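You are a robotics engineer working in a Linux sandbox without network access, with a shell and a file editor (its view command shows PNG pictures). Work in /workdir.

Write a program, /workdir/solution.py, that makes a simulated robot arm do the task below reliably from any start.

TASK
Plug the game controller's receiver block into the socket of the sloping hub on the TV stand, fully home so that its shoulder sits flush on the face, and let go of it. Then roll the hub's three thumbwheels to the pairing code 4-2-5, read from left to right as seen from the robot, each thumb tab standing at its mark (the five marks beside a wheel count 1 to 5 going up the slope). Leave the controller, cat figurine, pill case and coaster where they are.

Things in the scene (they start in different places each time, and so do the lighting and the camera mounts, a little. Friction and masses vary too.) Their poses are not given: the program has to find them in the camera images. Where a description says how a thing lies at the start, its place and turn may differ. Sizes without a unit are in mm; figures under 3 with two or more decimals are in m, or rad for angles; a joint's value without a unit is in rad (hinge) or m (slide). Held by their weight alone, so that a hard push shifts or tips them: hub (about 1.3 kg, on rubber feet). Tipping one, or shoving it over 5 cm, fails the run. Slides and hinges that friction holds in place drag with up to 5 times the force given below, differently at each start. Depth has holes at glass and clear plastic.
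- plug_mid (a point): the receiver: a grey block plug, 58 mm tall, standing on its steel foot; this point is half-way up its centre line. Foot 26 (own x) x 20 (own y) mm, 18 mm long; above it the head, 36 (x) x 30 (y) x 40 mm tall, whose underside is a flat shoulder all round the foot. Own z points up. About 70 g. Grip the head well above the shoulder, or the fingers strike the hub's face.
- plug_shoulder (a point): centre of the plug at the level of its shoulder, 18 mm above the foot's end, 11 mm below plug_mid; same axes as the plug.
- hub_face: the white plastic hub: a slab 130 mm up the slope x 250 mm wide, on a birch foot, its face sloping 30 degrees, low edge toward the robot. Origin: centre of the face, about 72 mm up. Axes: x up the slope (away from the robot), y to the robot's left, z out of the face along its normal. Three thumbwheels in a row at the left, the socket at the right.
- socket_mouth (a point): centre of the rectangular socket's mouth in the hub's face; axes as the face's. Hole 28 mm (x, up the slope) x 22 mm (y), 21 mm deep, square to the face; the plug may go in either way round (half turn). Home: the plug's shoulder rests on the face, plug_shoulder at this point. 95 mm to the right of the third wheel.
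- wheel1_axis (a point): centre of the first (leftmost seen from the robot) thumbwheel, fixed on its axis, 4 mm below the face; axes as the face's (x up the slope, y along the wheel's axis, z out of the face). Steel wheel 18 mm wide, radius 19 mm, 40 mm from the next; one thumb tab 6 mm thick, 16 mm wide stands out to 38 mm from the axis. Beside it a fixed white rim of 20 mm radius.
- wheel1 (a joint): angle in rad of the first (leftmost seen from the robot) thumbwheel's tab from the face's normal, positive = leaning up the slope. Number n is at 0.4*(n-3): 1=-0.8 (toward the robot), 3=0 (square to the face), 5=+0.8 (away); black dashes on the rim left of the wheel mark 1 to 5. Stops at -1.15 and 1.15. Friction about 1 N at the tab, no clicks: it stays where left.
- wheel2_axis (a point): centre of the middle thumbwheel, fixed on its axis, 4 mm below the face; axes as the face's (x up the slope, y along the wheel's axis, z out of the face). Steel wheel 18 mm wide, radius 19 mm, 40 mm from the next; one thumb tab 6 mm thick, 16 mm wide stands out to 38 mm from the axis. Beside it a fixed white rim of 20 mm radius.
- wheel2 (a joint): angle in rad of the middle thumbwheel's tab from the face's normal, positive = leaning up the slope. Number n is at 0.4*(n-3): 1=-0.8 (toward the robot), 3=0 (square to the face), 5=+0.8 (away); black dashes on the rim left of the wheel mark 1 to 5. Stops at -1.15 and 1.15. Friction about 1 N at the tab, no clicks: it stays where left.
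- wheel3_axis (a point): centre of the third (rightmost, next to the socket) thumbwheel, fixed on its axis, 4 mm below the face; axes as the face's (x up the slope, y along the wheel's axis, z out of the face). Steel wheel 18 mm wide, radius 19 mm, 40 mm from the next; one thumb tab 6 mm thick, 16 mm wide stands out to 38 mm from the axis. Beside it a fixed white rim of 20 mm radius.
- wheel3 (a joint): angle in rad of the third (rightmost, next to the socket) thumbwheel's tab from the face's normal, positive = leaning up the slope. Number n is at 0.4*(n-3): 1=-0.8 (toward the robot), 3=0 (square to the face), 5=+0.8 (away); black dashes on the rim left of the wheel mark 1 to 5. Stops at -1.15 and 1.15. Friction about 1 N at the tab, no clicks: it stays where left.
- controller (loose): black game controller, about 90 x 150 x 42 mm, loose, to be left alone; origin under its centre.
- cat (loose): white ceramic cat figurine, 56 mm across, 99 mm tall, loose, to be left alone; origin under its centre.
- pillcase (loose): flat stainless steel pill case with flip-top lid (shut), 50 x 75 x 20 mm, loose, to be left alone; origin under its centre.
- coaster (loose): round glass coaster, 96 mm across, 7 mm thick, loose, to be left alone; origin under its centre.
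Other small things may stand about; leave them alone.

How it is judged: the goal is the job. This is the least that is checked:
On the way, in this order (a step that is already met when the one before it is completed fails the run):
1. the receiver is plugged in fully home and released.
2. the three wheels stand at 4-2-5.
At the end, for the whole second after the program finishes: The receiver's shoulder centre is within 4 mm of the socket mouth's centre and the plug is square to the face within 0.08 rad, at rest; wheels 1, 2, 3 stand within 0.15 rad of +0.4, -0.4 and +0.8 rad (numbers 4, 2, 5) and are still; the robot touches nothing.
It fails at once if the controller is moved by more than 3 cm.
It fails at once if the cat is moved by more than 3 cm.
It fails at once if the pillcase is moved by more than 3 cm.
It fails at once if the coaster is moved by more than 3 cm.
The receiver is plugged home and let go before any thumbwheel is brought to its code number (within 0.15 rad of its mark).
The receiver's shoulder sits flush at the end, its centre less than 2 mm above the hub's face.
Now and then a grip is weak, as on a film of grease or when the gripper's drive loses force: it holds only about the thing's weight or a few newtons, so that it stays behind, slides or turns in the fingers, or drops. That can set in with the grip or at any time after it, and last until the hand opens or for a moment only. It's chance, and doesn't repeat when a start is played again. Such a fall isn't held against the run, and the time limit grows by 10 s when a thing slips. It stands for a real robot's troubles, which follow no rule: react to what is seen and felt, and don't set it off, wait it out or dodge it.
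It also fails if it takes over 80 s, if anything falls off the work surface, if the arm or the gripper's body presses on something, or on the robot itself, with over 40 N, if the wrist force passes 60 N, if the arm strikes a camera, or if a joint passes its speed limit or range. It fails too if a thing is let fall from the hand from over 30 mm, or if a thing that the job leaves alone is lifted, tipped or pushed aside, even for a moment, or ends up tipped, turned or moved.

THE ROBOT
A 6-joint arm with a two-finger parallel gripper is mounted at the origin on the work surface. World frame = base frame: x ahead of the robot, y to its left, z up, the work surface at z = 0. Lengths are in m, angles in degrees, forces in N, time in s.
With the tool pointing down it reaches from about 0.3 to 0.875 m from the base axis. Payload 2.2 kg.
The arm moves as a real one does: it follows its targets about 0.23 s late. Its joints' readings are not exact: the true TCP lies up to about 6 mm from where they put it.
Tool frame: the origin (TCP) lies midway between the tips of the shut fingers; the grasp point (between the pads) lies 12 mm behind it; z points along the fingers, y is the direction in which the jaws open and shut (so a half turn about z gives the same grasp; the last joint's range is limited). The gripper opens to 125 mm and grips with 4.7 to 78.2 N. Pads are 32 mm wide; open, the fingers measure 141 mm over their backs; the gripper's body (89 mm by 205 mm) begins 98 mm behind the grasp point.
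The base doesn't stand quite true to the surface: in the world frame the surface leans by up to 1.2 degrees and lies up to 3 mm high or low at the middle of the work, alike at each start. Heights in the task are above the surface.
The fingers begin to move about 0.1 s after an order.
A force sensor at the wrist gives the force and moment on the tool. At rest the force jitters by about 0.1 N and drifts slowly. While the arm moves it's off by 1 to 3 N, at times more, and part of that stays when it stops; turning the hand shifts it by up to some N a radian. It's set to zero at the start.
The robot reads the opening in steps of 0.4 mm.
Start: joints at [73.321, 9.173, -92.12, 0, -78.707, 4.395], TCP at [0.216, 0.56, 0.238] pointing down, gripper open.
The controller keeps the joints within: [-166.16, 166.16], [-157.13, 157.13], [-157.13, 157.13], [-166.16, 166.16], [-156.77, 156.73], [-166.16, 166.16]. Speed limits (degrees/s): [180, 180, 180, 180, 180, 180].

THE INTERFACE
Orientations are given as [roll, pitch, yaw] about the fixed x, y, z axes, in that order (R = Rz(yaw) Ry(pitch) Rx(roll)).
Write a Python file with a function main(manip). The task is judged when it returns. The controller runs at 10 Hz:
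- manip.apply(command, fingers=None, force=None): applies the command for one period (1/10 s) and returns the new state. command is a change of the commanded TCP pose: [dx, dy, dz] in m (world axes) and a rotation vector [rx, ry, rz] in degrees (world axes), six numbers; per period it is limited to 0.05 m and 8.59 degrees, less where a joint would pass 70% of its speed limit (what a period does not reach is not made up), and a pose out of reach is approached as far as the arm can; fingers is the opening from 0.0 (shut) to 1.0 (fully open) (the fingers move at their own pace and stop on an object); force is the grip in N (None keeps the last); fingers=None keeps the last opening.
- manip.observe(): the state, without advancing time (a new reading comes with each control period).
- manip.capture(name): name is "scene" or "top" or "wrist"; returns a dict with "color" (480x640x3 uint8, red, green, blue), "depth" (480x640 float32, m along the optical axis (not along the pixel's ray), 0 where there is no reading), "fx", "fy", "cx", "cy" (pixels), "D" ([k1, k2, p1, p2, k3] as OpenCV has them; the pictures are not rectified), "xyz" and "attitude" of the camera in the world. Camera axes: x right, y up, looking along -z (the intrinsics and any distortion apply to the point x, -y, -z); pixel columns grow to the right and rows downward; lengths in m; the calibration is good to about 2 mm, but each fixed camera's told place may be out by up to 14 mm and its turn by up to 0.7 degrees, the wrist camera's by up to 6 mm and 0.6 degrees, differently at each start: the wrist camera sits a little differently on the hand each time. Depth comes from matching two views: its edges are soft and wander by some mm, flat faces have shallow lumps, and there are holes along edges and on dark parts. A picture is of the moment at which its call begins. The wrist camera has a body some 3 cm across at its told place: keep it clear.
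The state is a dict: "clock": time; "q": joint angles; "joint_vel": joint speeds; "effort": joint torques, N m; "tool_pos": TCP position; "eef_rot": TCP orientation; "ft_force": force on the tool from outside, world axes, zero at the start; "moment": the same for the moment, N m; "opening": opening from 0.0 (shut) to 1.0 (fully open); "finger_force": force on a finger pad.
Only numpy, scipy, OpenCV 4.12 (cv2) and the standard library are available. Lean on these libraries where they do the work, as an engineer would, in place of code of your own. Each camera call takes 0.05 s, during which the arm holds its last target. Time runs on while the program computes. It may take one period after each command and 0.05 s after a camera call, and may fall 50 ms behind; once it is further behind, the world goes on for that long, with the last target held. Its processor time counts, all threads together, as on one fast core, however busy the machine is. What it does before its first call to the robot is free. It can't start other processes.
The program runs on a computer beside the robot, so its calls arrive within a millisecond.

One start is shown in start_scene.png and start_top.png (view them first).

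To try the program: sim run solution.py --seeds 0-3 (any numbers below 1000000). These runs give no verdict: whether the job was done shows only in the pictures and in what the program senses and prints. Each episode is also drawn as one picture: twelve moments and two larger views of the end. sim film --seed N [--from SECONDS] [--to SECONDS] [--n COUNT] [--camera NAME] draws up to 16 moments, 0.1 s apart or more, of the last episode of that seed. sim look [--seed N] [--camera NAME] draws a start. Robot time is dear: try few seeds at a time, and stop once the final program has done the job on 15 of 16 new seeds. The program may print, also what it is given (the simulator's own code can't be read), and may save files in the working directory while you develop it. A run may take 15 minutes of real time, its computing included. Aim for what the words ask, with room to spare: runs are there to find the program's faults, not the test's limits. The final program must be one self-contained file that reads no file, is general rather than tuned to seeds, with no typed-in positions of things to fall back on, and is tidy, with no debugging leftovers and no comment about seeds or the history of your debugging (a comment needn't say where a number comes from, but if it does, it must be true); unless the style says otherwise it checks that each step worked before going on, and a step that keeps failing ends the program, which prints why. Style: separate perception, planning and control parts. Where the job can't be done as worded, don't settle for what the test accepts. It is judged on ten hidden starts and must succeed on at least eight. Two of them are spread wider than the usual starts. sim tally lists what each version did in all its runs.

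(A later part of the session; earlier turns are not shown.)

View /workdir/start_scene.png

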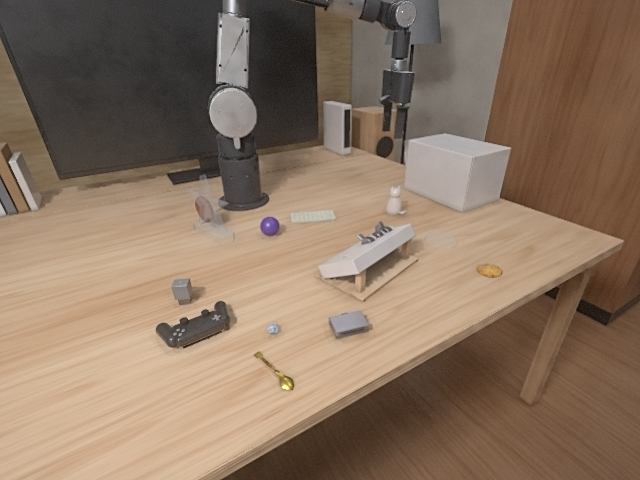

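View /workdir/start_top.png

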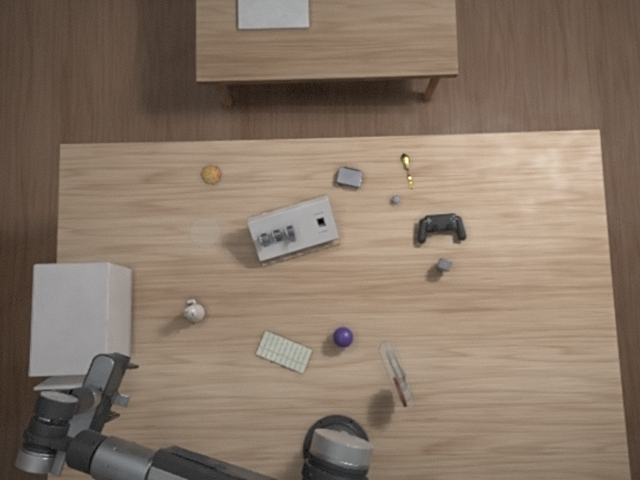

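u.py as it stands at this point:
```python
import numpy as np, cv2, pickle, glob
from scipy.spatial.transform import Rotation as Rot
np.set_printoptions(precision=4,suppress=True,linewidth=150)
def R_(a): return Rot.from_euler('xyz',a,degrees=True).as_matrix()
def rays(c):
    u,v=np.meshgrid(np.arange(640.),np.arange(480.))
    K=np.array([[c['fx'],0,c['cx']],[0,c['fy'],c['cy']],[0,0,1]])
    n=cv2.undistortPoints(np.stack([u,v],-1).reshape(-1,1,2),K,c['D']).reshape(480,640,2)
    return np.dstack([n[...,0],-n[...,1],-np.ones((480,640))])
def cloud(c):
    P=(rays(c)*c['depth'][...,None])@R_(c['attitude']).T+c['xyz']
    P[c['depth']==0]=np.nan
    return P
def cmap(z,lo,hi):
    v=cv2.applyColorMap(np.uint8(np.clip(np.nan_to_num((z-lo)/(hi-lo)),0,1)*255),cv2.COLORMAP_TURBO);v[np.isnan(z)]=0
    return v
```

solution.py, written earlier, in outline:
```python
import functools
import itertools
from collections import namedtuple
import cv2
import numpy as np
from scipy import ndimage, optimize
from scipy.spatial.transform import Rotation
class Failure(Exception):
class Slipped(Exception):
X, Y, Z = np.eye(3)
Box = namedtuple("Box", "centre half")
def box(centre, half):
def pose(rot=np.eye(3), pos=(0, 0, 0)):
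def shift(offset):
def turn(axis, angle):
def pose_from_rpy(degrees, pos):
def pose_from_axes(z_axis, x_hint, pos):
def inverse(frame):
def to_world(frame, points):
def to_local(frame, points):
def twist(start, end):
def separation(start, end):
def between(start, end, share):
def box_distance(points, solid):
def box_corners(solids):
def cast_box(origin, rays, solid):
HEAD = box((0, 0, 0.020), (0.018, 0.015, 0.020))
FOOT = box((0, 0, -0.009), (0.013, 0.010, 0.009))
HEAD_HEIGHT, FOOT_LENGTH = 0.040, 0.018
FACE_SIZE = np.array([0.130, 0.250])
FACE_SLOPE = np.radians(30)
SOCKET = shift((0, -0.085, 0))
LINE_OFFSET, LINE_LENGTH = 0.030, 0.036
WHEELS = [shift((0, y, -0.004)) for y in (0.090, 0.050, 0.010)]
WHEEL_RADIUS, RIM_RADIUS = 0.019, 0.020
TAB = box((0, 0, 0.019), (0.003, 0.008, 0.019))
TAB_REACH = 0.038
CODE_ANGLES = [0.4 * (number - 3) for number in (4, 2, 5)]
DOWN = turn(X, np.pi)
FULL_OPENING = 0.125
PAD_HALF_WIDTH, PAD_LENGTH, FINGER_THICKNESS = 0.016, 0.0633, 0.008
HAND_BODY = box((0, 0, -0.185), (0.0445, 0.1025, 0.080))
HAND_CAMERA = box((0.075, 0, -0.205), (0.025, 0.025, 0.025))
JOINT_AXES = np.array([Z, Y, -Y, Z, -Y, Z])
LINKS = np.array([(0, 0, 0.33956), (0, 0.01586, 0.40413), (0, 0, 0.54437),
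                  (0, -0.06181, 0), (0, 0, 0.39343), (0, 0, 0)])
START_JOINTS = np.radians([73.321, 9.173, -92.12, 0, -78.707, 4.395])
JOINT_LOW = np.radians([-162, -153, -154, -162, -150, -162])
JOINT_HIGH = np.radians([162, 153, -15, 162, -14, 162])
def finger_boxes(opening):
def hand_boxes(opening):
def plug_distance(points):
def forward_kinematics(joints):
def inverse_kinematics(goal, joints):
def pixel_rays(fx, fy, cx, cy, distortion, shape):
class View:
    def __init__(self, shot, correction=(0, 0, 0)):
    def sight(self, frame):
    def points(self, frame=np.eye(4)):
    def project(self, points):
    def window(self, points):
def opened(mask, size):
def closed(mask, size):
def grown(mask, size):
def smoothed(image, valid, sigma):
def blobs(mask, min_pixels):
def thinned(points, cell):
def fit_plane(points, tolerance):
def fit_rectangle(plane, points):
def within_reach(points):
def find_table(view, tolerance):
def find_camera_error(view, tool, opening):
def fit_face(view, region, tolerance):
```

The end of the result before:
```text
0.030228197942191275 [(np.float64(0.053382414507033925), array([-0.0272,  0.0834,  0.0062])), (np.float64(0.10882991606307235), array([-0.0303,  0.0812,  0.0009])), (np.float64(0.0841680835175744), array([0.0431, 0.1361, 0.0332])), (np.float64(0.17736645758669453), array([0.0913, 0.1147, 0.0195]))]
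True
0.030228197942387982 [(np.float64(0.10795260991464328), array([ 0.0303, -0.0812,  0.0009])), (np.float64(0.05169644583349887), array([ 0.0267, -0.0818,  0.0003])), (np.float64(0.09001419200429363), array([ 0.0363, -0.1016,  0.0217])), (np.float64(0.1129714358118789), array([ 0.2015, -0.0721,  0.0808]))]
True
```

```bash
cd /workdir; cat solution.py hooks.py > dev.py; sim run dev.py --seeds 0-0; cat > lg.py <<'E'
from u import *
import solution as S,sys
log,caps,notes=pickle.load(open('data/run_%s.pkl'%sys.argv[1],'rb'))
t0,t1=float(sys.argv[2]),float(sys.argv[3])
hubs=[(caps[n[1]][1]['clock'],n[3]) for n in notes if n[0] in('locate_hub','locate_socket') and n[3] is not None]
T=S.forward_kinematics(S.START_JOINTS)[0]
for c,f,s in log:
    T=S.pose(S.turn(np.radians(c[3:]),1)[:3,:3]@T[:3,:3],T[:3,3]+c[:3])
    if t0<=s['clock']<=t1:
        h=([hubs[0][1]]+[H for t,H in hubs if t<s['clock']])[-1]
        print('%.1f'%s['clock'],(S.to_local(h,s['tool_pos'])*1000).round(1),'err',((s['tool_pos']-T[:3,3])@h[:3,:3]*1000).round(1),'F',(s['ft_force']@h[:3,:3]).round(1),'op %.1f ff %.1f'%(s['opening']*125,s['finger_force']))
E
```

```text
seed 0: ran (37.07 s, 0.52 s of it while the program computed)
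  peaks (forces smoothed over 0.04 s; joint_speed as a share of its limit): {'wrist_N': 21.37, 'joint_speed': 0.47}
  printed:
           locate_hub ([560.4, -36.5, 67.6], [1.0, -30.5, -17.0])
           locate_plug ([479.0, -346.8, 9.0], [0.5, 1.0, -92.3])
           locate_plug ([478.5, -347.4, 8.6], [0.9, 0.8, -92.1])
           locate_in_hand ('t=12.5', ([4.5, -0.0, 14.7], [180.0, 15.4, 0.0]), 'in socket', ([-0.5, -0.7, 52.9], [-0.1, -0.5, -0.1]))
           locate_in_hand ('t=13.6', ([4.4, -0.0, 14.8], [180.0, 15.3, 0.0]), 'in socket', ([0.0, 0.2, 24.3], [-0.0, 0.0, 0.0]))
           locate_in_hand ('t=16.6', ([4.6, -0.0, 14.7], [180.0, 15.8, 0.0]), 'in socket', ([0.0, 0.0, 0.0], [-0.1, -0.3, 0.0]))
     18.1 s  plug released, its shoulder 0.1 mm over the face, 0.020 rad off square
           locate_hub ([560.6, -36.9, 67.9], [1.1, -30.5, -17.0])
     19.6 s  wheels at -0.42, +0.87, +0.10 rad
           locate_hub ([561.0, -36.7, 68.1], [1.2, -30.5, -17.3])
     35.6 s  wheels at +0.35, -0.44, +0.82 rad
     35.6 s  done: the plug is home and the wheels show the code
    data/run_0.3476.pkl
seed 0 drawn, picture: /workdir/pics/film_12_0.png
1 run
```

```bash
cd /workdir; python3 lg.py 0.3476 8 35
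```

View /workdir/pics/film_12_0.png

```text
8.0 [  11.1 -332.9   -3.4] err [ 5.  -3.4  7.8] F [-0.7 -1.4 -0.2] op 50.1 ff 0.0
8.1 [   8.  -331.2   -7.4] err [ 5.3 -3.3  8.9] F [ 0.2 -0.6 -0.2] op 50.1 ff 0.0
8.2 [   6.4 -330.1  -11.3] err [ 8.3 -4.4 11.8] F [ 0.2 -1.4  0.4] op 50.1 ff 0.0
8.3 [   3.1 -328.3  -16.5] err [ 9.5 -4.7 13.4] F [ 0.8 -1.4 -0.3] op 50.1 ff 0.0
8.4 [  -1.4 -326.   -22.7] err [ 8.4 -4.  12.4] F [ 0.3 -1.4  0.2] op 50.1 ff 0.0
8.5 [  -5.8 -323.9  -28.7] err [ 5.4 -2.6  8.5] F [ 0.1 -0.8 -0.7] op 50.1 ff 0.0
8.6 [  -9.  -322.3  -33.2] err [ 2.2 -1.   4.1] F [-0.  -1.5 -1.2] op 50.1 ff 0.0
8.7 [ -10.4 -321.7  -35.5] err [ 0.8 -0.4  1.7] F [-0.  -1.3 -0.5] op 50.1 ff 0.0
8.8 [ -10.5 -321.6  -36.4] err [ 0.7 -0.3  0.8] F [ 0.3 -1.1 -0.6] op 50.1 ff 0.0
8.9 [ -10.6 -321.6  -36.8] err [ 0.6 -0.3  0.5] F [-0.1 -1.3 -0.4] op 50.1 ff 0.0
9.0 [ -10.8 -321.5  -37. ] err [ 0.4 -0.2  0.3] F [ 0.1 -1.4 -0.2] op 50.1 ff 0.0
9.1 [ -11.  -321.5  -37.1] err [ 0.3 -0.1  0.2] F [-0.1 -1.3 -0.2] op 32.9 ff 0.0
9.2 [ -11.  -321.5  -37.1] err [ 0.2 -0.1  0.2] F [ 0.3 -1.4  0.3] op 30.3 ff 29.6
9.3 [ -11.  -321.5  -37.1] err [ 0.2 -0.1  0.2] F [ 0.6 -1.5  0.6] op 30.3 ff 29.6
9.4 [ -11.  -321.5  -37.1] err [-1.6 -0.1 -3. ] F [ 0.8 -1.5  0.6] op 30.3 ff 29.6
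9.5 [ -11.  -321.4  -37.1] err [ -5.9  -0.1 -10.5] F [-0.4 -1.5 -1.2] op 30.3 ff 29.6
9.6 [ -10.9 -320.4  -33.7] err [-10.9   0.9 -16.2] F [-0.1 -1.5 -1.4] op 30.3 ff 29.6
9.7 [  -7.2 -319.8  -27. ] err [-11.5   1.5 -16.9] F [-0.8 -0.9 -1.9] op 30.3 ff 29.6
9.8 [  -1.3 -320.5  -19.1] err [ -7.5   0.9 -12.2] F [-0.1 -1.  -0.8] op 30.3 ff 29.6
9.9 [   3.7 -320.9  -12.7] err [ -5.6   0.3 -11.2] F [-0.5 -1.2 -0.8] op 30.3 ff 29.6
10.0 [   5.8 -320.7   -7.5] err [-10.5   0.4 -17.9] F [-1.1 -1.  -2. ] op 30.3 ff 29.6
10.1 [   9.1 -320.2   -0.3] err [-14.2   0.7 -22.5] F [-0.4 -0.9 -1.9] op 30.3 ff 29.6
10.2 [  15.9 -320.4    9.7] err [-10.5   0.3 -17.9] F [-1.4 -0.9 -1.5] op 30.3 ff 29.6
10.3 [  22.7 -320.9   18.8] err [-3.4 -2.5 -9.2] F [ 0.9 -1.5 -0.2] op 30.3 ff 29.6
10.4 [  25.4 -321.    24.2] err [ 0.  -9.3 -4.9] F [-0.8 -1.  -0.6] op 30.3 ff 29.6
10.5 [  26.  -318.8   27.5] err [  1.8 -17.5  -3.5] F [ 0.4 -2.3  0.1] op 30.3 ff 29.6
10.6 [  24.8 -311.5   29.1] err [  2.2 -23.7  -4.3] F [ 0.5 -2.3 -1.6] op 30.3 ff 29.6
10.7 [  23.6 -300.9   31.1] err [  2.9 -29.3  -5.1] F [ 1.6 -2.  -0.8] op 30.3 ff 29.6
10.8 [  22.6 -287.8   33.7] err [  4.  -34.4  -5.7] F [-0.5 -3.5 -0.8] op 30.3 ff 29.6
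10.9 [  21.2 -272.1   36.8] err [  4.9 -38.3  -6.2] F [ 0.9 -2.  -2.3] op 30.3 ff 29.6
11.0 [  19.4 -254.4   40.1] err [  5.5 -41.1  -6.4] F [ 0.  -1.7 -2.1] op 30.3 ff 29.6
11.1 [  17.4 -235.2   43.8] err [  5.9 -42.7  -6.4] F [ 0.2 -2.7 -2.1] op 30.3 ff 29.6
11.2 [  15.2 -215.1   47.6] err [  6.1 -43.1  -6.2] F [-1.8 -0.3 -1.2] op 30.3 ff 29.6
11.3 [  12.8 -194.7   51.4] err [  6.  -42.3  -5.9] F [ 0.1 -2.1 -0.4] op 30.3 ff 29.6
11.4 [  10.4 -174.5   55.2] err [  5.7 -40.3  -5.3] F [ 0.1 -1.5 -2. ] op 30.3 ff 29.6
11.5 [   8.  -155.2   58.7] err [  5.1 -37.1  -4.6] F [-1.1 -1.  -3.3] op 30.3 ff 29.6
11.6 [   5.6 -137.2   62. ] err [  4.4 -32.7  -3.7] F [-0.4 -0.8 -0.5] op 30.3 ff 29.6
11.7 [   3.5 -121.1   65. ] err [  3.5 -27.1  -2.6] F [ 0.1 -1.2 -0.6] op 30.3 ff 29.6
11.8 [   1.7 -107.5   67.4] err [  2.5 -20.2  -1.3] F [ 0.  -0.1 -0.7] op 30.3 ff 29.6
11.9 [  0.4 -97.   69.3] err [  1.4 -12.    0.1] F [ 0.4 -0.3 -1.3] op 30.3 ff 29.6
12.0 [ -0.1 -90.4  69.8] err [ 1.  -5.4  0.7] F [ 0.1 -0.6 -1.6] op 30.3 ff 29.6
12.1 [ -0.7 -87.3  69.6] err [ 0.3 -2.3  0.5] F [-0.1 -0.4 -1.3] op 30.3 ff 29.6
12.2 [ -1.  -86.3  69.3] err [ 0.1 -1.3  0.2] F [ 0.3 -0.5 -1.1] op 30.3 ff 29.6
12.3 [ -1.1 -85.9  69.1] err [-0.  -0.9 -0. ] F [-0.4 -0.3 -1.1] op 30.3 ff 29.6
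12.4 [ -1.1 -85.7  69. ] err [-0.1 -0.7 -0.1] F [-0.2 -0.4 -0.7] op 30.3 ff 29.6
12.5 [ -1.1 -85.5  69. ] err [-0.1 -0.5 -0.1] F [ 0.3 -0.3 -0.9] op 30.3 ff 29.6
12.7 [ -1.  -85.4  68.3] err [-0.  -0.3  2.9] F [ 0.2 -0.2 -0.9] op 30.3 ff 29.6
12.8 [ -0.5 -85.2  67.7] err [ 0.4 -0.1  9.5] F [ 0.3 -0.6  0.4] op 30.3 ff 29.6
12.8 [ -2.  -85.1  63.7] err [-1.3  0.  14.1] F [-0.6 -0.8 -0.3] op 30.3 ff 29.6
12.9 [ -1.9 -84.7  57.5] err [-1.4  0.4 15. ] F [ 0.4 -1.  -0.6] op 30.3 ff 29.6
13.1 [ -1.4 -84.6  50.4] err [-0.9  0.4 11. ] F [ 0.7 -0.6 -1.2] op 30.3 ff 29.6
13.2 [ -1.8 -84.8  44.5] err [-1.3  0.2  5.1] F [ 0.6 -0.6 -1.9] op 30.3 ff 29.6
13.2 [ -1.5 -85.   41.4] err [-1. -0.  2.] F [-0.1 -0.7 -1.4] op 30.3 ff 29.6
13.3 [ -0.8 -85.   40.3] err [-0.3  0.   0.9] F [ 0.2 -0.8 -0.9] op 30.3 ff 29.6
13.4 [ -0.3 -85.   40. ] err [0.2 0.  0.5] F [-0.3 -0.4 -0.4] op 30.3 ff 29.6
13.6 [ -0.3 -85.   39.8] err [0.2 0.  0.4] F [-0.3 -0.5 -0.7] op 30.3 ff 29.6
13.7 [ -0.4 -84.8  39.5] err [0.  0.2 2.1] F [-0.2 -0.6 -0.9] op 30.3 ff 29.6
13.8 [ -0.2 -84.9  38.8] err [0.2 0.1 1.4] F [ 0.2 -0.8 -0.6] op 30.3 ff 29.6
13.9 [ -0.5 -85.   38. ] err [-0.1  0.   0.6] F [-0.2 -0.5 -0.6] op 30.3 ff 29.6
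14.0 [ -0.5 -85.   37.6] err [-0.1 -0.   0.2] F [ 0.1 -0.1 -0.6] op 30.3 ff 29.6
14.1 [ -0.5 -85.   37.5] err [-0.1 -0.   0.1] F [-0.2 -0.2 -0.3] op 30.3 ff 29.6
14.2 [ -0.4 -85.   37.4] err [-0.  -0.   1.1] F [-0.1 -0.2 -0.8] op 30.3 ff 29.6
14.3 [ -0.3 -85.   37.1] err [0.  0.  1.9] F [-0.1 -0.2 -0.6] op 30.3 ff 29.6
14.4 [ -0.2 -85.   36.3] err [0.2 0.  2.2] F [ 0.4 -0.7 -1.1] op 30.3 ff 29.6
14.5 [ -0.3 -85.   35.3] err [0.  0.  2.3] F [ 0.2 -0.2 -0.7] op 30.3 ff 29.6
14.6 [ -0.4 -85.   34.2] err [-0.   0.   2.3] F [ 0.1 -0.4 -0.9] op 30.3 ff 29.6
14.7 [ -0.4 -85.   33.1] err [-0.   0.   2.3] F [ 0.2 -0.5 -1.2] op 30.3 ff 29.6
14.8 [ -0.4 -85.   32. ] err [-0.   0.   2.3] F [ 0.1 -0.6 -1.1] op 30.3 ff 29.6
14.9 [ -0.4 -85.   30.9] err [-0.   0.   2.3] F [ 0.  -0.8 -1. ] op 30.3 ff 29.6
15.0 [ -0.4 -85.   29.9] err [-0.   0.   2.3] F [-0.1 -0.7 -1.2] op 30.3 ff 29.6
15.1 [ -0.4 -85.   28.8] err [-0.   0.   2.3] F [ 0.2 -0.2 -0.7] op 30.3 ff 29.6
15.2 [ -0.4 -85.   27.7] err [-0.   0.   2.3] F [ 0.1 -0.9 -0.7] op 30.3 ff 29.6
15.3 [ -0.4 -84.9  26.6] err [-0.   0.1  2.3] F [ 0.2 -0.7 -1. ] op 30.3 ff 29.6
15.4 [ -0.4 -84.9  25.5] err [-0.   0.1  2.3] F [ 0.1 -0.7 -1. ] op 30.3 ff 29.6
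15.5 [ -0.4 -84.9  24.4] err [-0.   0.1  2.3] F [ 0.2 -0.9 -1. ] op 30.3 ff 29.6
15.6 [ -0.4 -84.9  23.3] err [-0.   0.1  2.3] F [ 0.5 -1.1 -1.1] op 30.3 ff 29.6
15.7 [ -0.4 -84.9  22.2] err [-0.   0.1  2.3] F [ 0.4 -0.3 -1. ] op 30.3 ff 29.6
15.8 [ -0.4 -84.9  21.1] err [-0.   0.1  2.3] F [ 0.  -0.1 -1.3] op 30.3 ff 29.6
15.9 [ -0.4 -84.9  20. ] err [-0.   0.1  2.3] F [ 0.1 -0.3 -1.2] op 30.3 ff 29.6
16.0 [ -0.4 -84.9  18.9] err [-0.   0.1  2.3] F [ 0.2 -0.2 -0.8] op 30.3 ff 29.6
16.1 [ -0.4 -84.9  17.8] err [-0.   0.1  2.3] F [ 0.5 -0.1 -1. ] op 30.3 ff 29.6
16.2 [ -0.4 -84.9  16.7] err [-0.   0.1  2.3] F [ 0.1 -0.7 -1.4] op 30.3 ff 29.6
16.3 [ -0.4 -84.9  15.6] err [-0.1  0.1  2.4] F [ 0.8 -0.4  2.4] op 30.3 ff 29.6
16.4 [ -0.4 -84.9  15.5] err [-0.1  0.1  3.1] F [-0.9  0.1 13.1] op 30.3 ff 29.6
16.5 [ -0.4 -85.   15.4] err [-0.  -0.  -0.1] F [-1.   0.8 21.7] op 30.3 ff 29.6
16.6 [ -0.4 -84.9  15.4] err [ 0.  -0.  -0.1] F [-1.3  0.4 21.2] op 30.3 ff 29.6
16.8 [ -0.5 -84.9  15.5] err [ 0. -0.  0.] F [-1.6  0.6 13.1] op 30.3 ff 29.6
16.9 [  0.3 -84.9  14.9] err [ 0.8 -0.  -0.6] F [ 0.8 -1.  -0.2] op 42.6 ff 0.0
16.9 [  0.7 -84.9  14.9] err [ 1.2 -0.  -0.5] F [ 1.1 -1.5 -0.5] op 46.0 ff 0.0
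17.1 [  0.7 -84.9  15.1] err [ 1.2  0.1 -0.4] F [ 1.1 -1.  -0.3] op 46.4 ff 0.0
17.1 [  0.5 -84.8  15.4] err [-0.8  0.1 -6.8] F [ 0.7 -0.5 -0.3] op 46.4 ff 0.0
17.2 [  0.2 -85.2  17.8] err [ -5.2  -0.3 -19.3] F [ 0.  -0.5 -0.9] op 46.4 ff 0.0
17.4 [  1.7 -85.7  25.3] err [ -7.9  -0.9 -26.7] F [ 0.1 -0.6 -1.6] op 46.4 ff 0.0
17.4 [  4.7 -86.3  37. ] err [ -6.7  -1.5 -21.8] F [-0.4 -1.4 -0.7] op 46.4 ff 0.0
17.6 [  9.  -85.8  48.1] err [ -2.4  -0.9 -10.7] F [ 0.1  0.2 -0.4] op 46.4 ff 0.0
17.6 [ 11.7 -85.3  54.6] err [ 0.3 -0.4 -4.2] F [ 0.8 -0.3 -0.1] op 46.4 ff 0.0
17.8 [ 11.  -85.2  57. ] err [-0.4 -0.3 -1.9] F [ 0.2 -0.3 -0. ] op 46.4 ff 0.0
17.9 [ 10.5 -85.1  57.7] err [-0.9 -0.3 -1.1] F [ 0.1  0.1 -0.5] op 46.4 ff 0.0
17.9 [ 10.6 -85.1  58.1] err [-0.8 -0.2 -0.7] F [ 0.5  0.  -0.1] op 46.4 ff 0.0
18.1 [ 10.8 -85.   58.4] err [-0.5 -0.1 -0.4] F [ 0.9 -0.3 -0.2] op 46.4 ff 0.0
18.1 [ 11.  -84.9  58.6] err [-0.4 -0.1 -0.3] F [ 0.9 -0.3 -0.3] op 46.4 ff 0.0
18.3 [ 11.5 -84.9  58.8] err [ 1.1 -6.3 -2.5] F [ 1.3 -0.8 -0.7] op 46.4 ff 0.0
18.4 [ 11.  -82.4  59.7] err [  3.9 -20.2  -7.9] F [ 0.8 -1.2 -0.8] op 29.2 ff 0.0
18.5 [ 10.8 -74.5  63.1] err [  8.3 -34.7 -13.2] F [ 0.4 -2.3 -0.5] op 6.0 ff 0.0
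18.6 [  8.7 -59.4  69. ] err [ 11.1 -44.  -16.9] F [-0.5 -0.9 -0. ] op 0.7 ff 0.0
18.7 [  4.8 -39.4  76.5] err [ 11.8 -46.3 -18. ] F [ 1.2 -1.2 -1.3] op 0.4 ff 0.0
18.8 [ -0.5 -17.5  84.5] err [  9.7 -40.8 -16.3] F [0.5 0.9 0.6] op 0.4 ff 0.0
18.9 [-5.8  2.6 92.1] err [  5.8 -27.1 -11.2] F [ 0.3  0.7 -0.4] op 0.4 ff 0.0
19.0 [-8.3 17.8 98.1] err [  3.2 -11.9  -5.3] F [ 0.4 -0.6  0. ] op 0.4 ff 0.0
19.1 [-10.2  25.4 101.2] err [ 1.3 -4.3 -2.1] F [0.7 0.3 0.2] op 0.4 ff 0.0
19.2 [-11.3  27.8 102.3] err [ 0.2 -1.9 -1. ] F [ 0.4 -0.2  0.1] op 0.4 ff 0.0
19.3 [-11.5  28.5 102.8] err [-0.  -1.2 -0.5] F [ 0.2 -0.4 -0.2] op 0.4 ff 0.0
19.4 [-11.5  28.7 103. ] err [ 0.  -1.  -0.3] F [ 0.2 -0.9 -0.5] op 0.4 ff 0.0
19.5 [-11.5  28.9 103.1] err [ 0.  -0.7 -0.2] F [ 0.4 -0.5 -0.4] op 0.4 ff 0.0
19.6 [-11.5  29.2 103.2] err [ 0.  -0.5 -0.1] F [ 0.8 -0.2 -0.5] op 0.4 ff 0.0
19.8 [-12.   29.9 104.1] err [ 2.  -4.7  3.9] F [ 0.5 -0.7 -0.5] op 0.4 ff 0.0
19.9 [ -9.9  31.8 103.3] err [  9.2 -13.8  13. ] F [ 2.  -1.3  0.9] op 0.4 ff 0.0
20.0 [-11.5  36.8  98.2] err [ 14.2 -23.3  20.6] F [ 1.4 -1.3  0.2] op 0.4 ff 0.0
20.1 [-15.6  44.9  89.2] err [ 16.6 -29.6  24.4] F [ 1.8 -1.6  0.3] op 0.4 ff 0.0
20.2 [-20.9  55.3  77.9] err [ 16.3 -30.2  23. ] F [-0.2 -0.7  0.3] op 0.4 ff 0.0
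20.3 [-27.   66.5  66.7] err [ 12.2 -23.5  15.7] F [ 0.5  0.2 -1.2] op 0.4 ff 0.0
20.4 [-32.9  76.9  58.9] err [  6.4 -13.1   7.9] F [-0.2  0.2 -0.8] op 0.4 ff 0.0
20.5 [-36.1  84.4  55. ] err [ 3.1 -5.6  4. ] F [ 0.1 -0.9 -0.3] op 0.4 ff 0.0
20.6 [-36.9  88.4  53.6] err [ 2.4 -1.6  2.6] F [ 0.4 -0.2 -0.7] op 0.4 ff 0.0
20.7 [-37.   90.1  52.8] err [2.3 0.1 1.8] F [ 0.3 -0.1 -0.3] op 0.4 ff 0.0
20.8 [-37.6  90.2  52.1] err [1.7 0.2 3.4] F [ 0.6 -0.9  0.4] op 0.4 ff 0.0
20.9 [-38.   90.5  50.9] err [1.3 0.5 7.9] F [-0.  -1.  -0.1] op 0.4 ff 0.0
21.0 [-38.4  91.4  48. ] err [ 0.9  1.4 12.5] F [ 0.6 -0.1  0.8] op 0.4 ff 0.0
21.1 [-39.8  90.5  42.3] err [-0.5  0.5 14.3] F [1.  0.  0.4] op 0.4 ff 0.0
21.2 [-41.1  89.3  35.2] err [-1.9 -0.7 12.9] F [ 1.5 -0.7 -0.5] op 0.4 ff 0.0
21.3 [-40.6  89.3  28.8] err [-1.4 -0.7  8.9] F [ 0.8 -0.5 -0.3] op 0.4 ff 0.0
21.4 [-40.2  89.3  24. ] err [-1.  -0.7  4.1] F [ 0.8  0.3 -0.8] op 0.4 ff 0.0
21.5 [-39.9  89.4  21.5] err [-0.7 -0.6  1.6] F [ 0.1 -0.  -0.3] op 0.4 ff 0.0
21.6 [-39.4  89.8  20.7] err [-0.1 -0.2  0.8] F [ 0.6 -0.4 -0.4] op 0.4 ff 0.0
21.7 [-39.1  90.1  20.5] err [0.2 0.1 0.5] F [ 0.8 -0.3 -0.3] op 0.4 ff 0.0
21.8 [-39.   90.2  20.3] err [-1.5  0.2  0.3] F [ 0.8 -0.2 -0.4] op 0.4 ff 0.0
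21.9 [-38.5  90.1  20.2] err [-2.6  0.1  0.2] F [ 0.7 -0.1  0.3] op 0.4 ff 0.0
22.0 [-37.   90.2  20.2] err [-2.8  0.2  0.2] F [ 0.5 -0.2  0.1] op 0.4 ff 0.0
22.1 [-35.7  90.3  20.1] err [-3.3  0.3 -1.2] F [ 0.6 -0.7 -0.1] op 0.4 ff 0.0
22.2 [-34.3  90.7  20.4] err [-3.6  0.7 -2.3] F [ 0.3 -0.  -0.2] op 0.4 ff 0.0
22.3 [-33.4  90.   21.1] err [-4.4  0.  -2.8] F [-1.1  0.7 -2. ] op 0.4 ff 0.9
22.4 [-32.2  89.9  22. ] err [-5.1 -0.1 -3.2] F [-1.9  1.6 -1. ] op 0.4 ff 1.3
22.5 [-30.3  89.8  23.2] err [-5.  -0.2 -3. ] F [-2.6  1.5  0.3] op 0.4 ff 1.6
22.6 [-28.4  89.8  24.4] err [-5.1 -0.2 -2.8] F [-3.1  0.8  1.2] op 0.4 ff 1.7
22.7 [-26.6  89.7  25.5] err [-5.3 -0.3 -2.6] F [-2.9  1.   1.6] op 0.4 ff 1.7
22.8 [-24.9  89.7  26.4] err [-5.5 -0.3 -2.4] F [-2.9  2.5  1.3] op 0.4 ff 1.7
22.9 [-23.1  89.6  27.3] err [-5.7 -0.4 -2.2] F [-2.5  1.5  2.4] op 0.4 ff 1.7
23.0 [-21.3  89.6  28. ] err [-5.9 -0.4 -1.9] F [-3.   1.   2.3] op 0.4 ff 1.7
23.1 [-19.4  89.6  28.7] err [-6.1 -0.4 -1.7] F [-2.4  1.1  3.1] op 0.4 ff 1.7
23.2 [-17.5  89.6  29.2] err [-6.3 -0.4 -1.4] F [-2.9  1.2  3.5] op 0.4 ff 1.7
23.3 [-15.6  89.6  29.7] err [-6.1 -0.4 -1.1] F [-2.2  0.9  3.2] op 0.4 ff 1.7
23.4 [-13.6  89.5  30. ] err [-5.9 -0.5 -0.7] F [-1.6  0.6  4. ] op 0.4 ff 1.7
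23.5 [-11.6  89.5  30.2] err [-5.6 -0.5 -0.4] F [-1.9  0.6  3.7] op 0.4 ff 1.6
23.6 [-9.  89.5 30.2] err [-3.  -0.5 -0.4] F [-1.  -0.2  3.6] op 0.4 ff 1.6
23.7 [-7.1 89.5 30.1] err [-1.2 -0.5 -0.5] F [-1.2 -0.5  4.2] op 0.4 ff 1.7
23.8 [-6.9 89.5 30.2] err [-1.  -0.5 -0.4] F [-1.1 -0.2  2.9] op 0.4 ff 1.5
23.9 [-6.9 89.5 30.3] err [-1.  -0.5 -0.3] F [-1.6 -0.8  1. ] op 0.4 ff 1.3
24.0 [-6.9 89.5 30.3] err [-1.  -0.5 -0.3] F [-2.  -0.7  0.1] op 0.4 ff 1.2
24.1 [-6.9 89.5 30.4] err [ 0.9 -0.5 -0.8] F [-1.9 -1.2 -1.1] op 0.4 ff 1.1
24.2 [-6.9 89.5 30.4] err [ 2.8 -0.5 -1.4] F [-1.6 -0.9 -1. ] op 0.4 ff 1.1
24.3 [-6.8 89.6 30.9] err [ 1.4 -0.4 -5.9] F [-0.8 -0.9 -1.2] op 0.4 ff 0.7
24.4 [-6.1 90.  33.1] err [ -0.9   0.  -12.9] F [ 0.8 -0.7 -0.4] op 0.4 ff 0.0
24.5 [-5.2 89.9 38.4] err [ -1.6  -0.1 -12.6] F [ 0.5 -1.2  0.1] op 0.4 ff 0.0
24.6 [-3.4 90.3 44.6] err [-5.6  4.5 -6.4] F [ 1.1 -0.3  0.2] op 0.4 ff 0.0
24.7 [-0.5 89.  48.6] err [-16.4  13.1  -2.4] F [-0.9  0.   1.3] op 0.4 ff 0.0
24.8 [ 6.3 83.1 49.5] err [-26.2  19.   -1.5] F [-0.5  0.1 -1.3] op 0.4 ff 0.0
24.9 [17.7 74.3 50.1] err [-28.5  20.2  -0.9] F [ 0.1  0.1 -0.3] op 0.4 ff 0.0
25.0 [30.8 64.3 50.7] err [-21.2  14.3  -0.3] F [ 0.8 -1.2 -1.1] op 0.4 ff 0.0
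25.1 [40.4 56.4 51.2] err [-11.5   6.4   0.2] F [ 0.3 -1.7 -0.2] op 0.4 ff 0.0
25.2 [45.9 52.6 51.7] err [-6.1  2.6  0.7] F [ 1.1 -1.5 -0.4] op 0.4 ff 0.0
25.3 [49.3 51.6 51.8] err [-2.6  1.6  0.8] F [ 0.3 -0.3  0.4] op 0.4 ff 0.0
25.4 [51.1 51.1 51.5] err [-0.9  1.1  0.5] F [ 0.6 -0.4 -0.5] op 0.4 ff 0.0
25.5 [51.6 50.6 51.2] err [-0.4  0.6  2.1] F [ 0.7 -0.5 -0.1] op 0.4 ff 0.0
25.6 [52.4 50.5 50.8] err [0.4 0.5 6.8] F [ 0.6 -1.   0.5] op 0.4 ff 0.0
25.7 [53.  50.6 48.5] err [ 1.   0.6 11.7] F [ 0.7 -0.5  1.5] op 0.4 ff 0.0
25.8 [51.4 49.8 43.1] err [-0.5 -0.2 14.6] F [ 0.4 -0.8  0.4] op 0.4 ff 0.0
25.9 [50.2 49.2 36. ] err [-1.7 -0.8 15.7] F [ 0.5 -0.7  0.2] op 0.4 ff 0.0
26.0 [50.9 49.5 28.6] err [-1.1 -0.5 15.5] F [ 0.5 -0.5  0.3] op 0.4 ff 0.0
26.1 [51.3 49.6 21.1] err [-0.7 -0.4 13.2] F [ 1.5 -0.6 -0.2] op 0.4 ff 0.0
26.2 [51.3 49.5 14.5] err [-0.7 -0.5  8.5] F [ 0.4 -0.7 -0. ] op 0.4 ff 0.0
26.3 [51.3 49.5  9.9] err [-0.7 -0.5  3.9] F [ 0.3 -0.8 -0.3] op 0.4 ff 0.0
26.4 [51.6 49.7  7.6] err [-0.4 -0.3  1.6] F [ 0.6 -1.  -0.4] op 0.4 ff 0.0
26.5 [52.1 50.   6.9] err [0.1 0.  0.9] F [ 0.5 -0.3  0.2] op 0.4 ff 0.0
26.6 [52.3 50.2  6.6] err [0.3 0.2 0.6] F [ 0.8 -1.  -0. ] op 0.4 ff 0.0
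26.7 [52.3 50.2  6.4] err [1.9 0.2 0.4] F [ 0.6 -0.7  0. ] op 0.4 ff 0.0
26.8 [52.6 50.3  6.4] err [4.  0.3 0.4] F [ 0.3 -1.1  0.1] op 0.4 ff 0.0
26.9 [52.4 50.2  6.3] err [5.5 0.2 0.3] F [ 0.7 -0.1  0.2] op 0.4 ff 0.0
27.0 [49.5 49.1  5.8] err [ 3.8 -0.9 -2.1] F [ 0.8 -0.8 -0.4] op 0.4 ff 0.0
27.1 [47.7 49.2  6.3] err [ 3.3 -0.8 -3.4] F [ 1.8 -1.  -2.3] op 0.4 ff 0.7
27.2 [47.7 50.2  8.1] err [ 4.6  0.2 -3.5] F [ 3.  -1.4 -2.4] op 0.4 ff 1.2
27.3 [46.5 50.4  9.9] err [ 4.9  0.4 -3.4] F [ 3.8 -1.  -2.8] op 0.4 ff 1.4
27.4 [44.9 50.4 11.7] err [ 4.8  0.4 -3.2] F [ 3.8 -1.3 -2. ] op 0.4 ff 1.5
27.5 [43.1 50.4 13.3] err [ 4.6  0.4 -3.1] F [ 4.1 -1.  -1.8] op 0.4 ff 1.5
27.6 [41.2 50.4 14.9] err [ 4.4  0.4 -3. ] F [ 3.9 -1.3 -1.5] op 0.4 ff 1.6
27.7 [39.3 50.4 16.4] err [ 4.2  0.4 -2.9] F [ 3.4 -1.1 -2. ] op 0.4 ff 1.5
27.8 [37.3 50.4 17.7] err [ 3.9  0.4 -2.8] F [ 3.4 -0.8 -2.1] op 0.4 ff 1.4
27.9 [35.2 50.3 19. ] err [ 3.7  0.3 -2.8] F [ 3.2 -0.7 -2.9] op 0.4 ff 1.3
28.0 [33.2 50.3 20.2] err [ 3.5  0.3 -2.6] F [ 3.5 -0.1 -3. ] op 0.4 ff 1.3
28.1 [31.4 50.3 21.5] err [ 3.7  0.3 -2.4] F [ 3.4  0.4 -2.9] op 0.4 ff 1.3
28.2 [29.9 50.2 22.6] err [ 4.   0.2 -2.1] F [ 3.2 -0.3 -3. ] op 0.4 ff 1.3
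28.3 [28.1 50.2 23.7] err [ 4.2  0.2 -1.9] F [ 3.7 -0.2 -2.9] op 0.4 ff 1.4
28.4 [26.2 50.2 24.6] err [ 4.3  0.2 -1.6] F [ 3.7 -0.3 -2.7] op 0.4 ff 1.4
28.5 [24.3 50.1 25.4] err [ 4.4  0.1 -1.4] F [ 3.7 -0.6 -3.5] op 0.4 ff 1.5
28.6 [22.4 50.1 26.1] err [ 4.3  0.1 -1. ] F [ 3.9 -0.  -4. ] op 0.4 ff 1.6
28.7 [20.5 50.1 26.6] err [ 4.1  0.1 -0.5] F [ 4.2 -0.1 -3.6] op 0.4 ff 1.8
28.8 [18.9 50.1 27. ] err [ 4.1  0.1 -0.1] F [ 4.1 -0.7 -4.1] op 0.4 ff 1.9
28.9 [17.4 50.1 27.2] err [4.2 0.1 0.3] F [ 5.2 -0.3 -3.9] op 0.4 ff 1.9
29.0 [15.8 50.1 27.3] err [4.3 0.1 0.7] F [ 5.4  0.7 -3.6] op 0.4 ff 1.9
29.1 [14.3 50.  27.3] err [4.4 0.  1. ] F [ 5.9  0.2 -3.4] op 0.4 ff 1.9
29.2 [12.9 50.1 27.1] err [4.5 0.1 1.3] F [ 5.2 -0.8 -3.1] op 0.4 ff 1.9
29.3 [11.5 50.1 26.8] err [4.5 0.1 1.6] F [ 6.1 -0.4 -2. ] op 0.4 ff 2.0
29.4 [10.1 50.1 26.4] err [3.1 0.1 1.3] F [ 5.4 -0.1 -0.9] op 0.4 ff 2.0
29.5 [ 8.7 50.1 26. ] err [1.8 0.1 0.8] F [4.5 0.3 0. ] op 0.4 ff 2.1
29.6 [ 7.9 50.1 25.7] err [1.  0.1 0.5] F [4.4 0.2 0.4] op 0.4 ff 2.1
29.7 [ 7.6 50.1 25.6] err [0.6 0.1 0.4] F [4.7 0.1 1. ] op 0.4 ff 2.1
29.8 [ 7.4 50.1 25.5] err [0.5 0.1 0.3] F [4.7 0.4 1.5] op 0.4 ff 2.1
29.9 [ 7.3 50.1 25.5] err [-1.6  0.1  0.3] F [4.5 0.2 1.2] op 0.4 ff 2.1
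30.0 [ 7.3 50.1 25.4] err [-3.7  0.1  0.2] F [4.4 0.4 2.4] op 0.4 ff 2.1
30.1 [ 7.  50.2 25.1] err [-3.9  0.2 -6.8] F [ 2.9 -0.2  3.2] op 0.4 ff 1.6
30.2 [ 6.7 49.5 26.3] err [ -4.3  -0.5 -18. ] F [ 2.   1.3 -1.5] op 0.4 ff 0.4
30.3 [ 6.4 47.1 32.4] err [ -4.6  -2.9 -18.6] F [-0.7 -1.6 -1.2] op 0.4 ff 0.0
30.4 [11.7 49.8 42.3] err [ 5.2  6.1 -8.7] F [2.3 0.4 0.3] op 0.4 ff 0.0
30.5 [ 7.9 47.4 47.1] err [11.1 17.4 -3.9] F [ 0.4 -0.3  0.3] op 0.4 ff 0.0
30.6 [ 2.  40.  49.1] err [14.9 23.7 -1.9] F [-0.6 -1.1 -0.4] op 0.4 ff 0.0
30.7 [-3.9 28.8 50.3] err [13.4 18.8 -0.7] F [-0.5 -0.1  0.5] op 0.4 ff 0.0
30.8 [-10.2  18.9  50.7] err [ 7.2  8.9 -0.3] F [ 0.9 -1.  -0. ] op 0.4 ff 0.0
30.9 [-14.4  13.5  50.9] err [ 2.9  3.5 -0.1] F [ 1.  -1.2  0. ] op 0.4 ff 0.0
31.0 [-16.7  11.5  51.1] err [0.7 1.5 0.1] F [ 0.7 -0.6 -0.8] op 0.4 ff 0.0
31.1 [-17.4  10.9  51.2] err [-0.1  0.9  0.2] F [ 0.9 -0.6 -0. ] op 0.4 ff 0.0
31.2 [-17.6  10.7  51.1] err [0.3 0.7 3.3] F [ 1.1 -0.3 -0.1] op 0.4 ff 0.0
31.3 [-18.   10.3  50.2] err [1.3 0.3 9.4] F [ 0.9 -0.6  0.3] op 0.4 ff 0.0
31.4 [-18.7  10.3  46.6] err [ 2.   0.3 12.7] F [ 0.8 -1.1  0.3] op 0.4 ff 0.0
31.5 [-20.1  10.3  40.8] err [ 1.2  0.3 10.2] F [ 0.7 -0.3 -0.1] op 0.4 ff 0.0
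31.6 [-21.6   9.8  35.5] err [-0.3 -0.2  4.8] F [ 0.5 -0.3  0.2] op 0.4 ff 0.0
31.7 [-22.    9.6  32.5] err [-0.8 -0.4  1.9] F [ 0.4 -0.4 -0.4] op 0.4 ff 0.0
31.8 [-21.5   9.9  31.5] err [-0.2 -0.1  0.8] F [ 1.1  0.1 -0.3] op 0.4 ff 0.0
31.9 [-21.1  10.1  31.2] err [0.2 0.1 0.5] F [ 0.5 -0.3 -0.4] op 0.4 ff 0.0
32.0 [-21.   10.1  31. ] err [-1.4  0.1  0.6] F [ 0.8 -0.3 -0.1] op 0.4 ff 0.0
32.1 [-20.6  10.   30.7] err [-2.6 -0.   0.7] F [ 0.7 -0.3  0.1] op 0.4 ff 0.0
32.2 [-19.1  10.   30.5] err [-2.8 -0.   0.7] F [ 0.4 -0.4  0.1] op 0.4 ff 0.0
32.3 [-17.5  10.   30.1] err [-3.2  0.  -0.1] F [ 0.  -0.9 -0.2] op 0.4 ff 0.0
32.4 [-16.2  10.2  30. ] err [-3.9  0.2 -0.5] F [ 0.3 -0.6 -0.2] op 0.4 ff 0.0
32.5 [-15.   10.1  30.1] err [-4.7  0.1 -0.6] F [-0.8  0.3  1.1] op 0.4 ff 0.6
32.6 [-12.3  10.   30.3] err [-3.7  0.  -0.4] F [-0.1 -0.   1. ] op 0.4 ff 0.6
32.7 [-10.4  10.   30.4] err [-3.4 -0.  -0.3] F [0.4 0.9 1.4] op 0.4 ff 0.6
32.8 [-8.8  9.9 30.4] err [-3.5 -0.1 -0.1] F [-0.2  0.2  1.2] op 0.4 ff 0.7
32.9 [-7.2  9.8 30.4] err [-3.7 -0.2  0.2] F [-0.6  0.1  1.6] op 0.4 ff 0.7
33.0 [-5.5  9.7 30.2] err [-3.6 -0.3  0.4] F [-0.5  0.6  1.4] op 0.4 ff 0.7
33.1 [-3.7  9.7 30. ] err [-3.4 -0.3  0.6] F [-0.4  0.8  1.6] op 0.4 ff 0.7
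33.2 [-2.1  9.7 29.6] err [-3.3 -0.3  0.8] F [0.5 0.3 1.1] op 0.4 ff 0.8
33.3 [-0.4  9.7 29.2] err [-3.2 -0.3  1. ] F [ 0.8 -0.   1.5] op 0.4 ff 0.8
33.4 [ 1.2  9.7 28.7] err [-3.  -0.3  1.2] F [ 0.6 -0.6  2.3] op 0.4 ff 0.8
33.5 [ 2.7  9.7 28. ] err [-2.9 -0.3  1.3] F [ 0.  -0.6  2.4] op 0.4 ff 0.8
33.6 [ 4.2  9.7 27.2] err [-1.4 -0.3  0.5] F [0.7 0.1 2. ] op 0.4 ff 0.8
33.7 [ 5.4  9.7 26.5] err [-0.1 -0.3 -0.2] F [ 0.9 -0.6  2. ] op 0.4 ff 0.7
33.8 [ 5.3  9.8 26.4] err [-0.3 -0.2 -0.3] F [ 1.2 -0.6  0.7] op 0.4 ff 0.4
33.9 [ 5.2 10.  26.5] err [-0.4 -0.  -0.2] F [ 0.8 -0.5  0.2] op 0.4 ff 0.0
34.0 [ 5.4 10.1 26.7] err [-0.2  0.1 -0. ] F [ 0.4 -0.9 -0.1] op 0.4 ff 0.0
34.1 [ 5.5 10.2 26.8] err [ 1.7  0.2 -0.8] F [ 0.7 -0.6 -0.2] op 0.4 ff 0.0
34.2 [ 5.4 10.2 26.8] err [ 3.4  0.2 -1.7] F [ 0.7 -0.6 -0.5] op 0.4 ff 0.0
34.3 [ 5.2 10.  27.5] err [ 0.2 -0.  -6.8] F [ 0.7 -0.3 -0.9] op 0.4 ff 0.0
34.4 [ 3.9  9.2 30. ] err [ -6.6  -0.8 -15.1] F [-0.  -1.3 -1.1] op 0.4 ff 0.0
34.5 [ 5.3  8.8 35.9] err [ -8.1  -1.2 -15.1] F [ 0.5  0.1 -0. ] op 0.4 ff 0.0
34.6 [ 8.6  9.1 42.9] err [ -2.3  -2.9 -13.5] F [ 0.3 -0.9  0.1] op 0.4 ff 0.0
34.7 [12.7 11.1 49.6] err [  8.   -5.8 -19.9] F [ 2.9  0.  -1.2] op 0.4 ff 0.0
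34.8 [10.2 13.  58.6] err [ 12.9  -9.8 -26.3] F [ 1.1  0.2 -0.8] op 0.4 ff 0.0
34.9 [ 4.9 17.1 70.9] err [ 13.8 -10.6 -27. ] F [ 0.6 -0.  -0.8] op 0.4 ff 0.0
```

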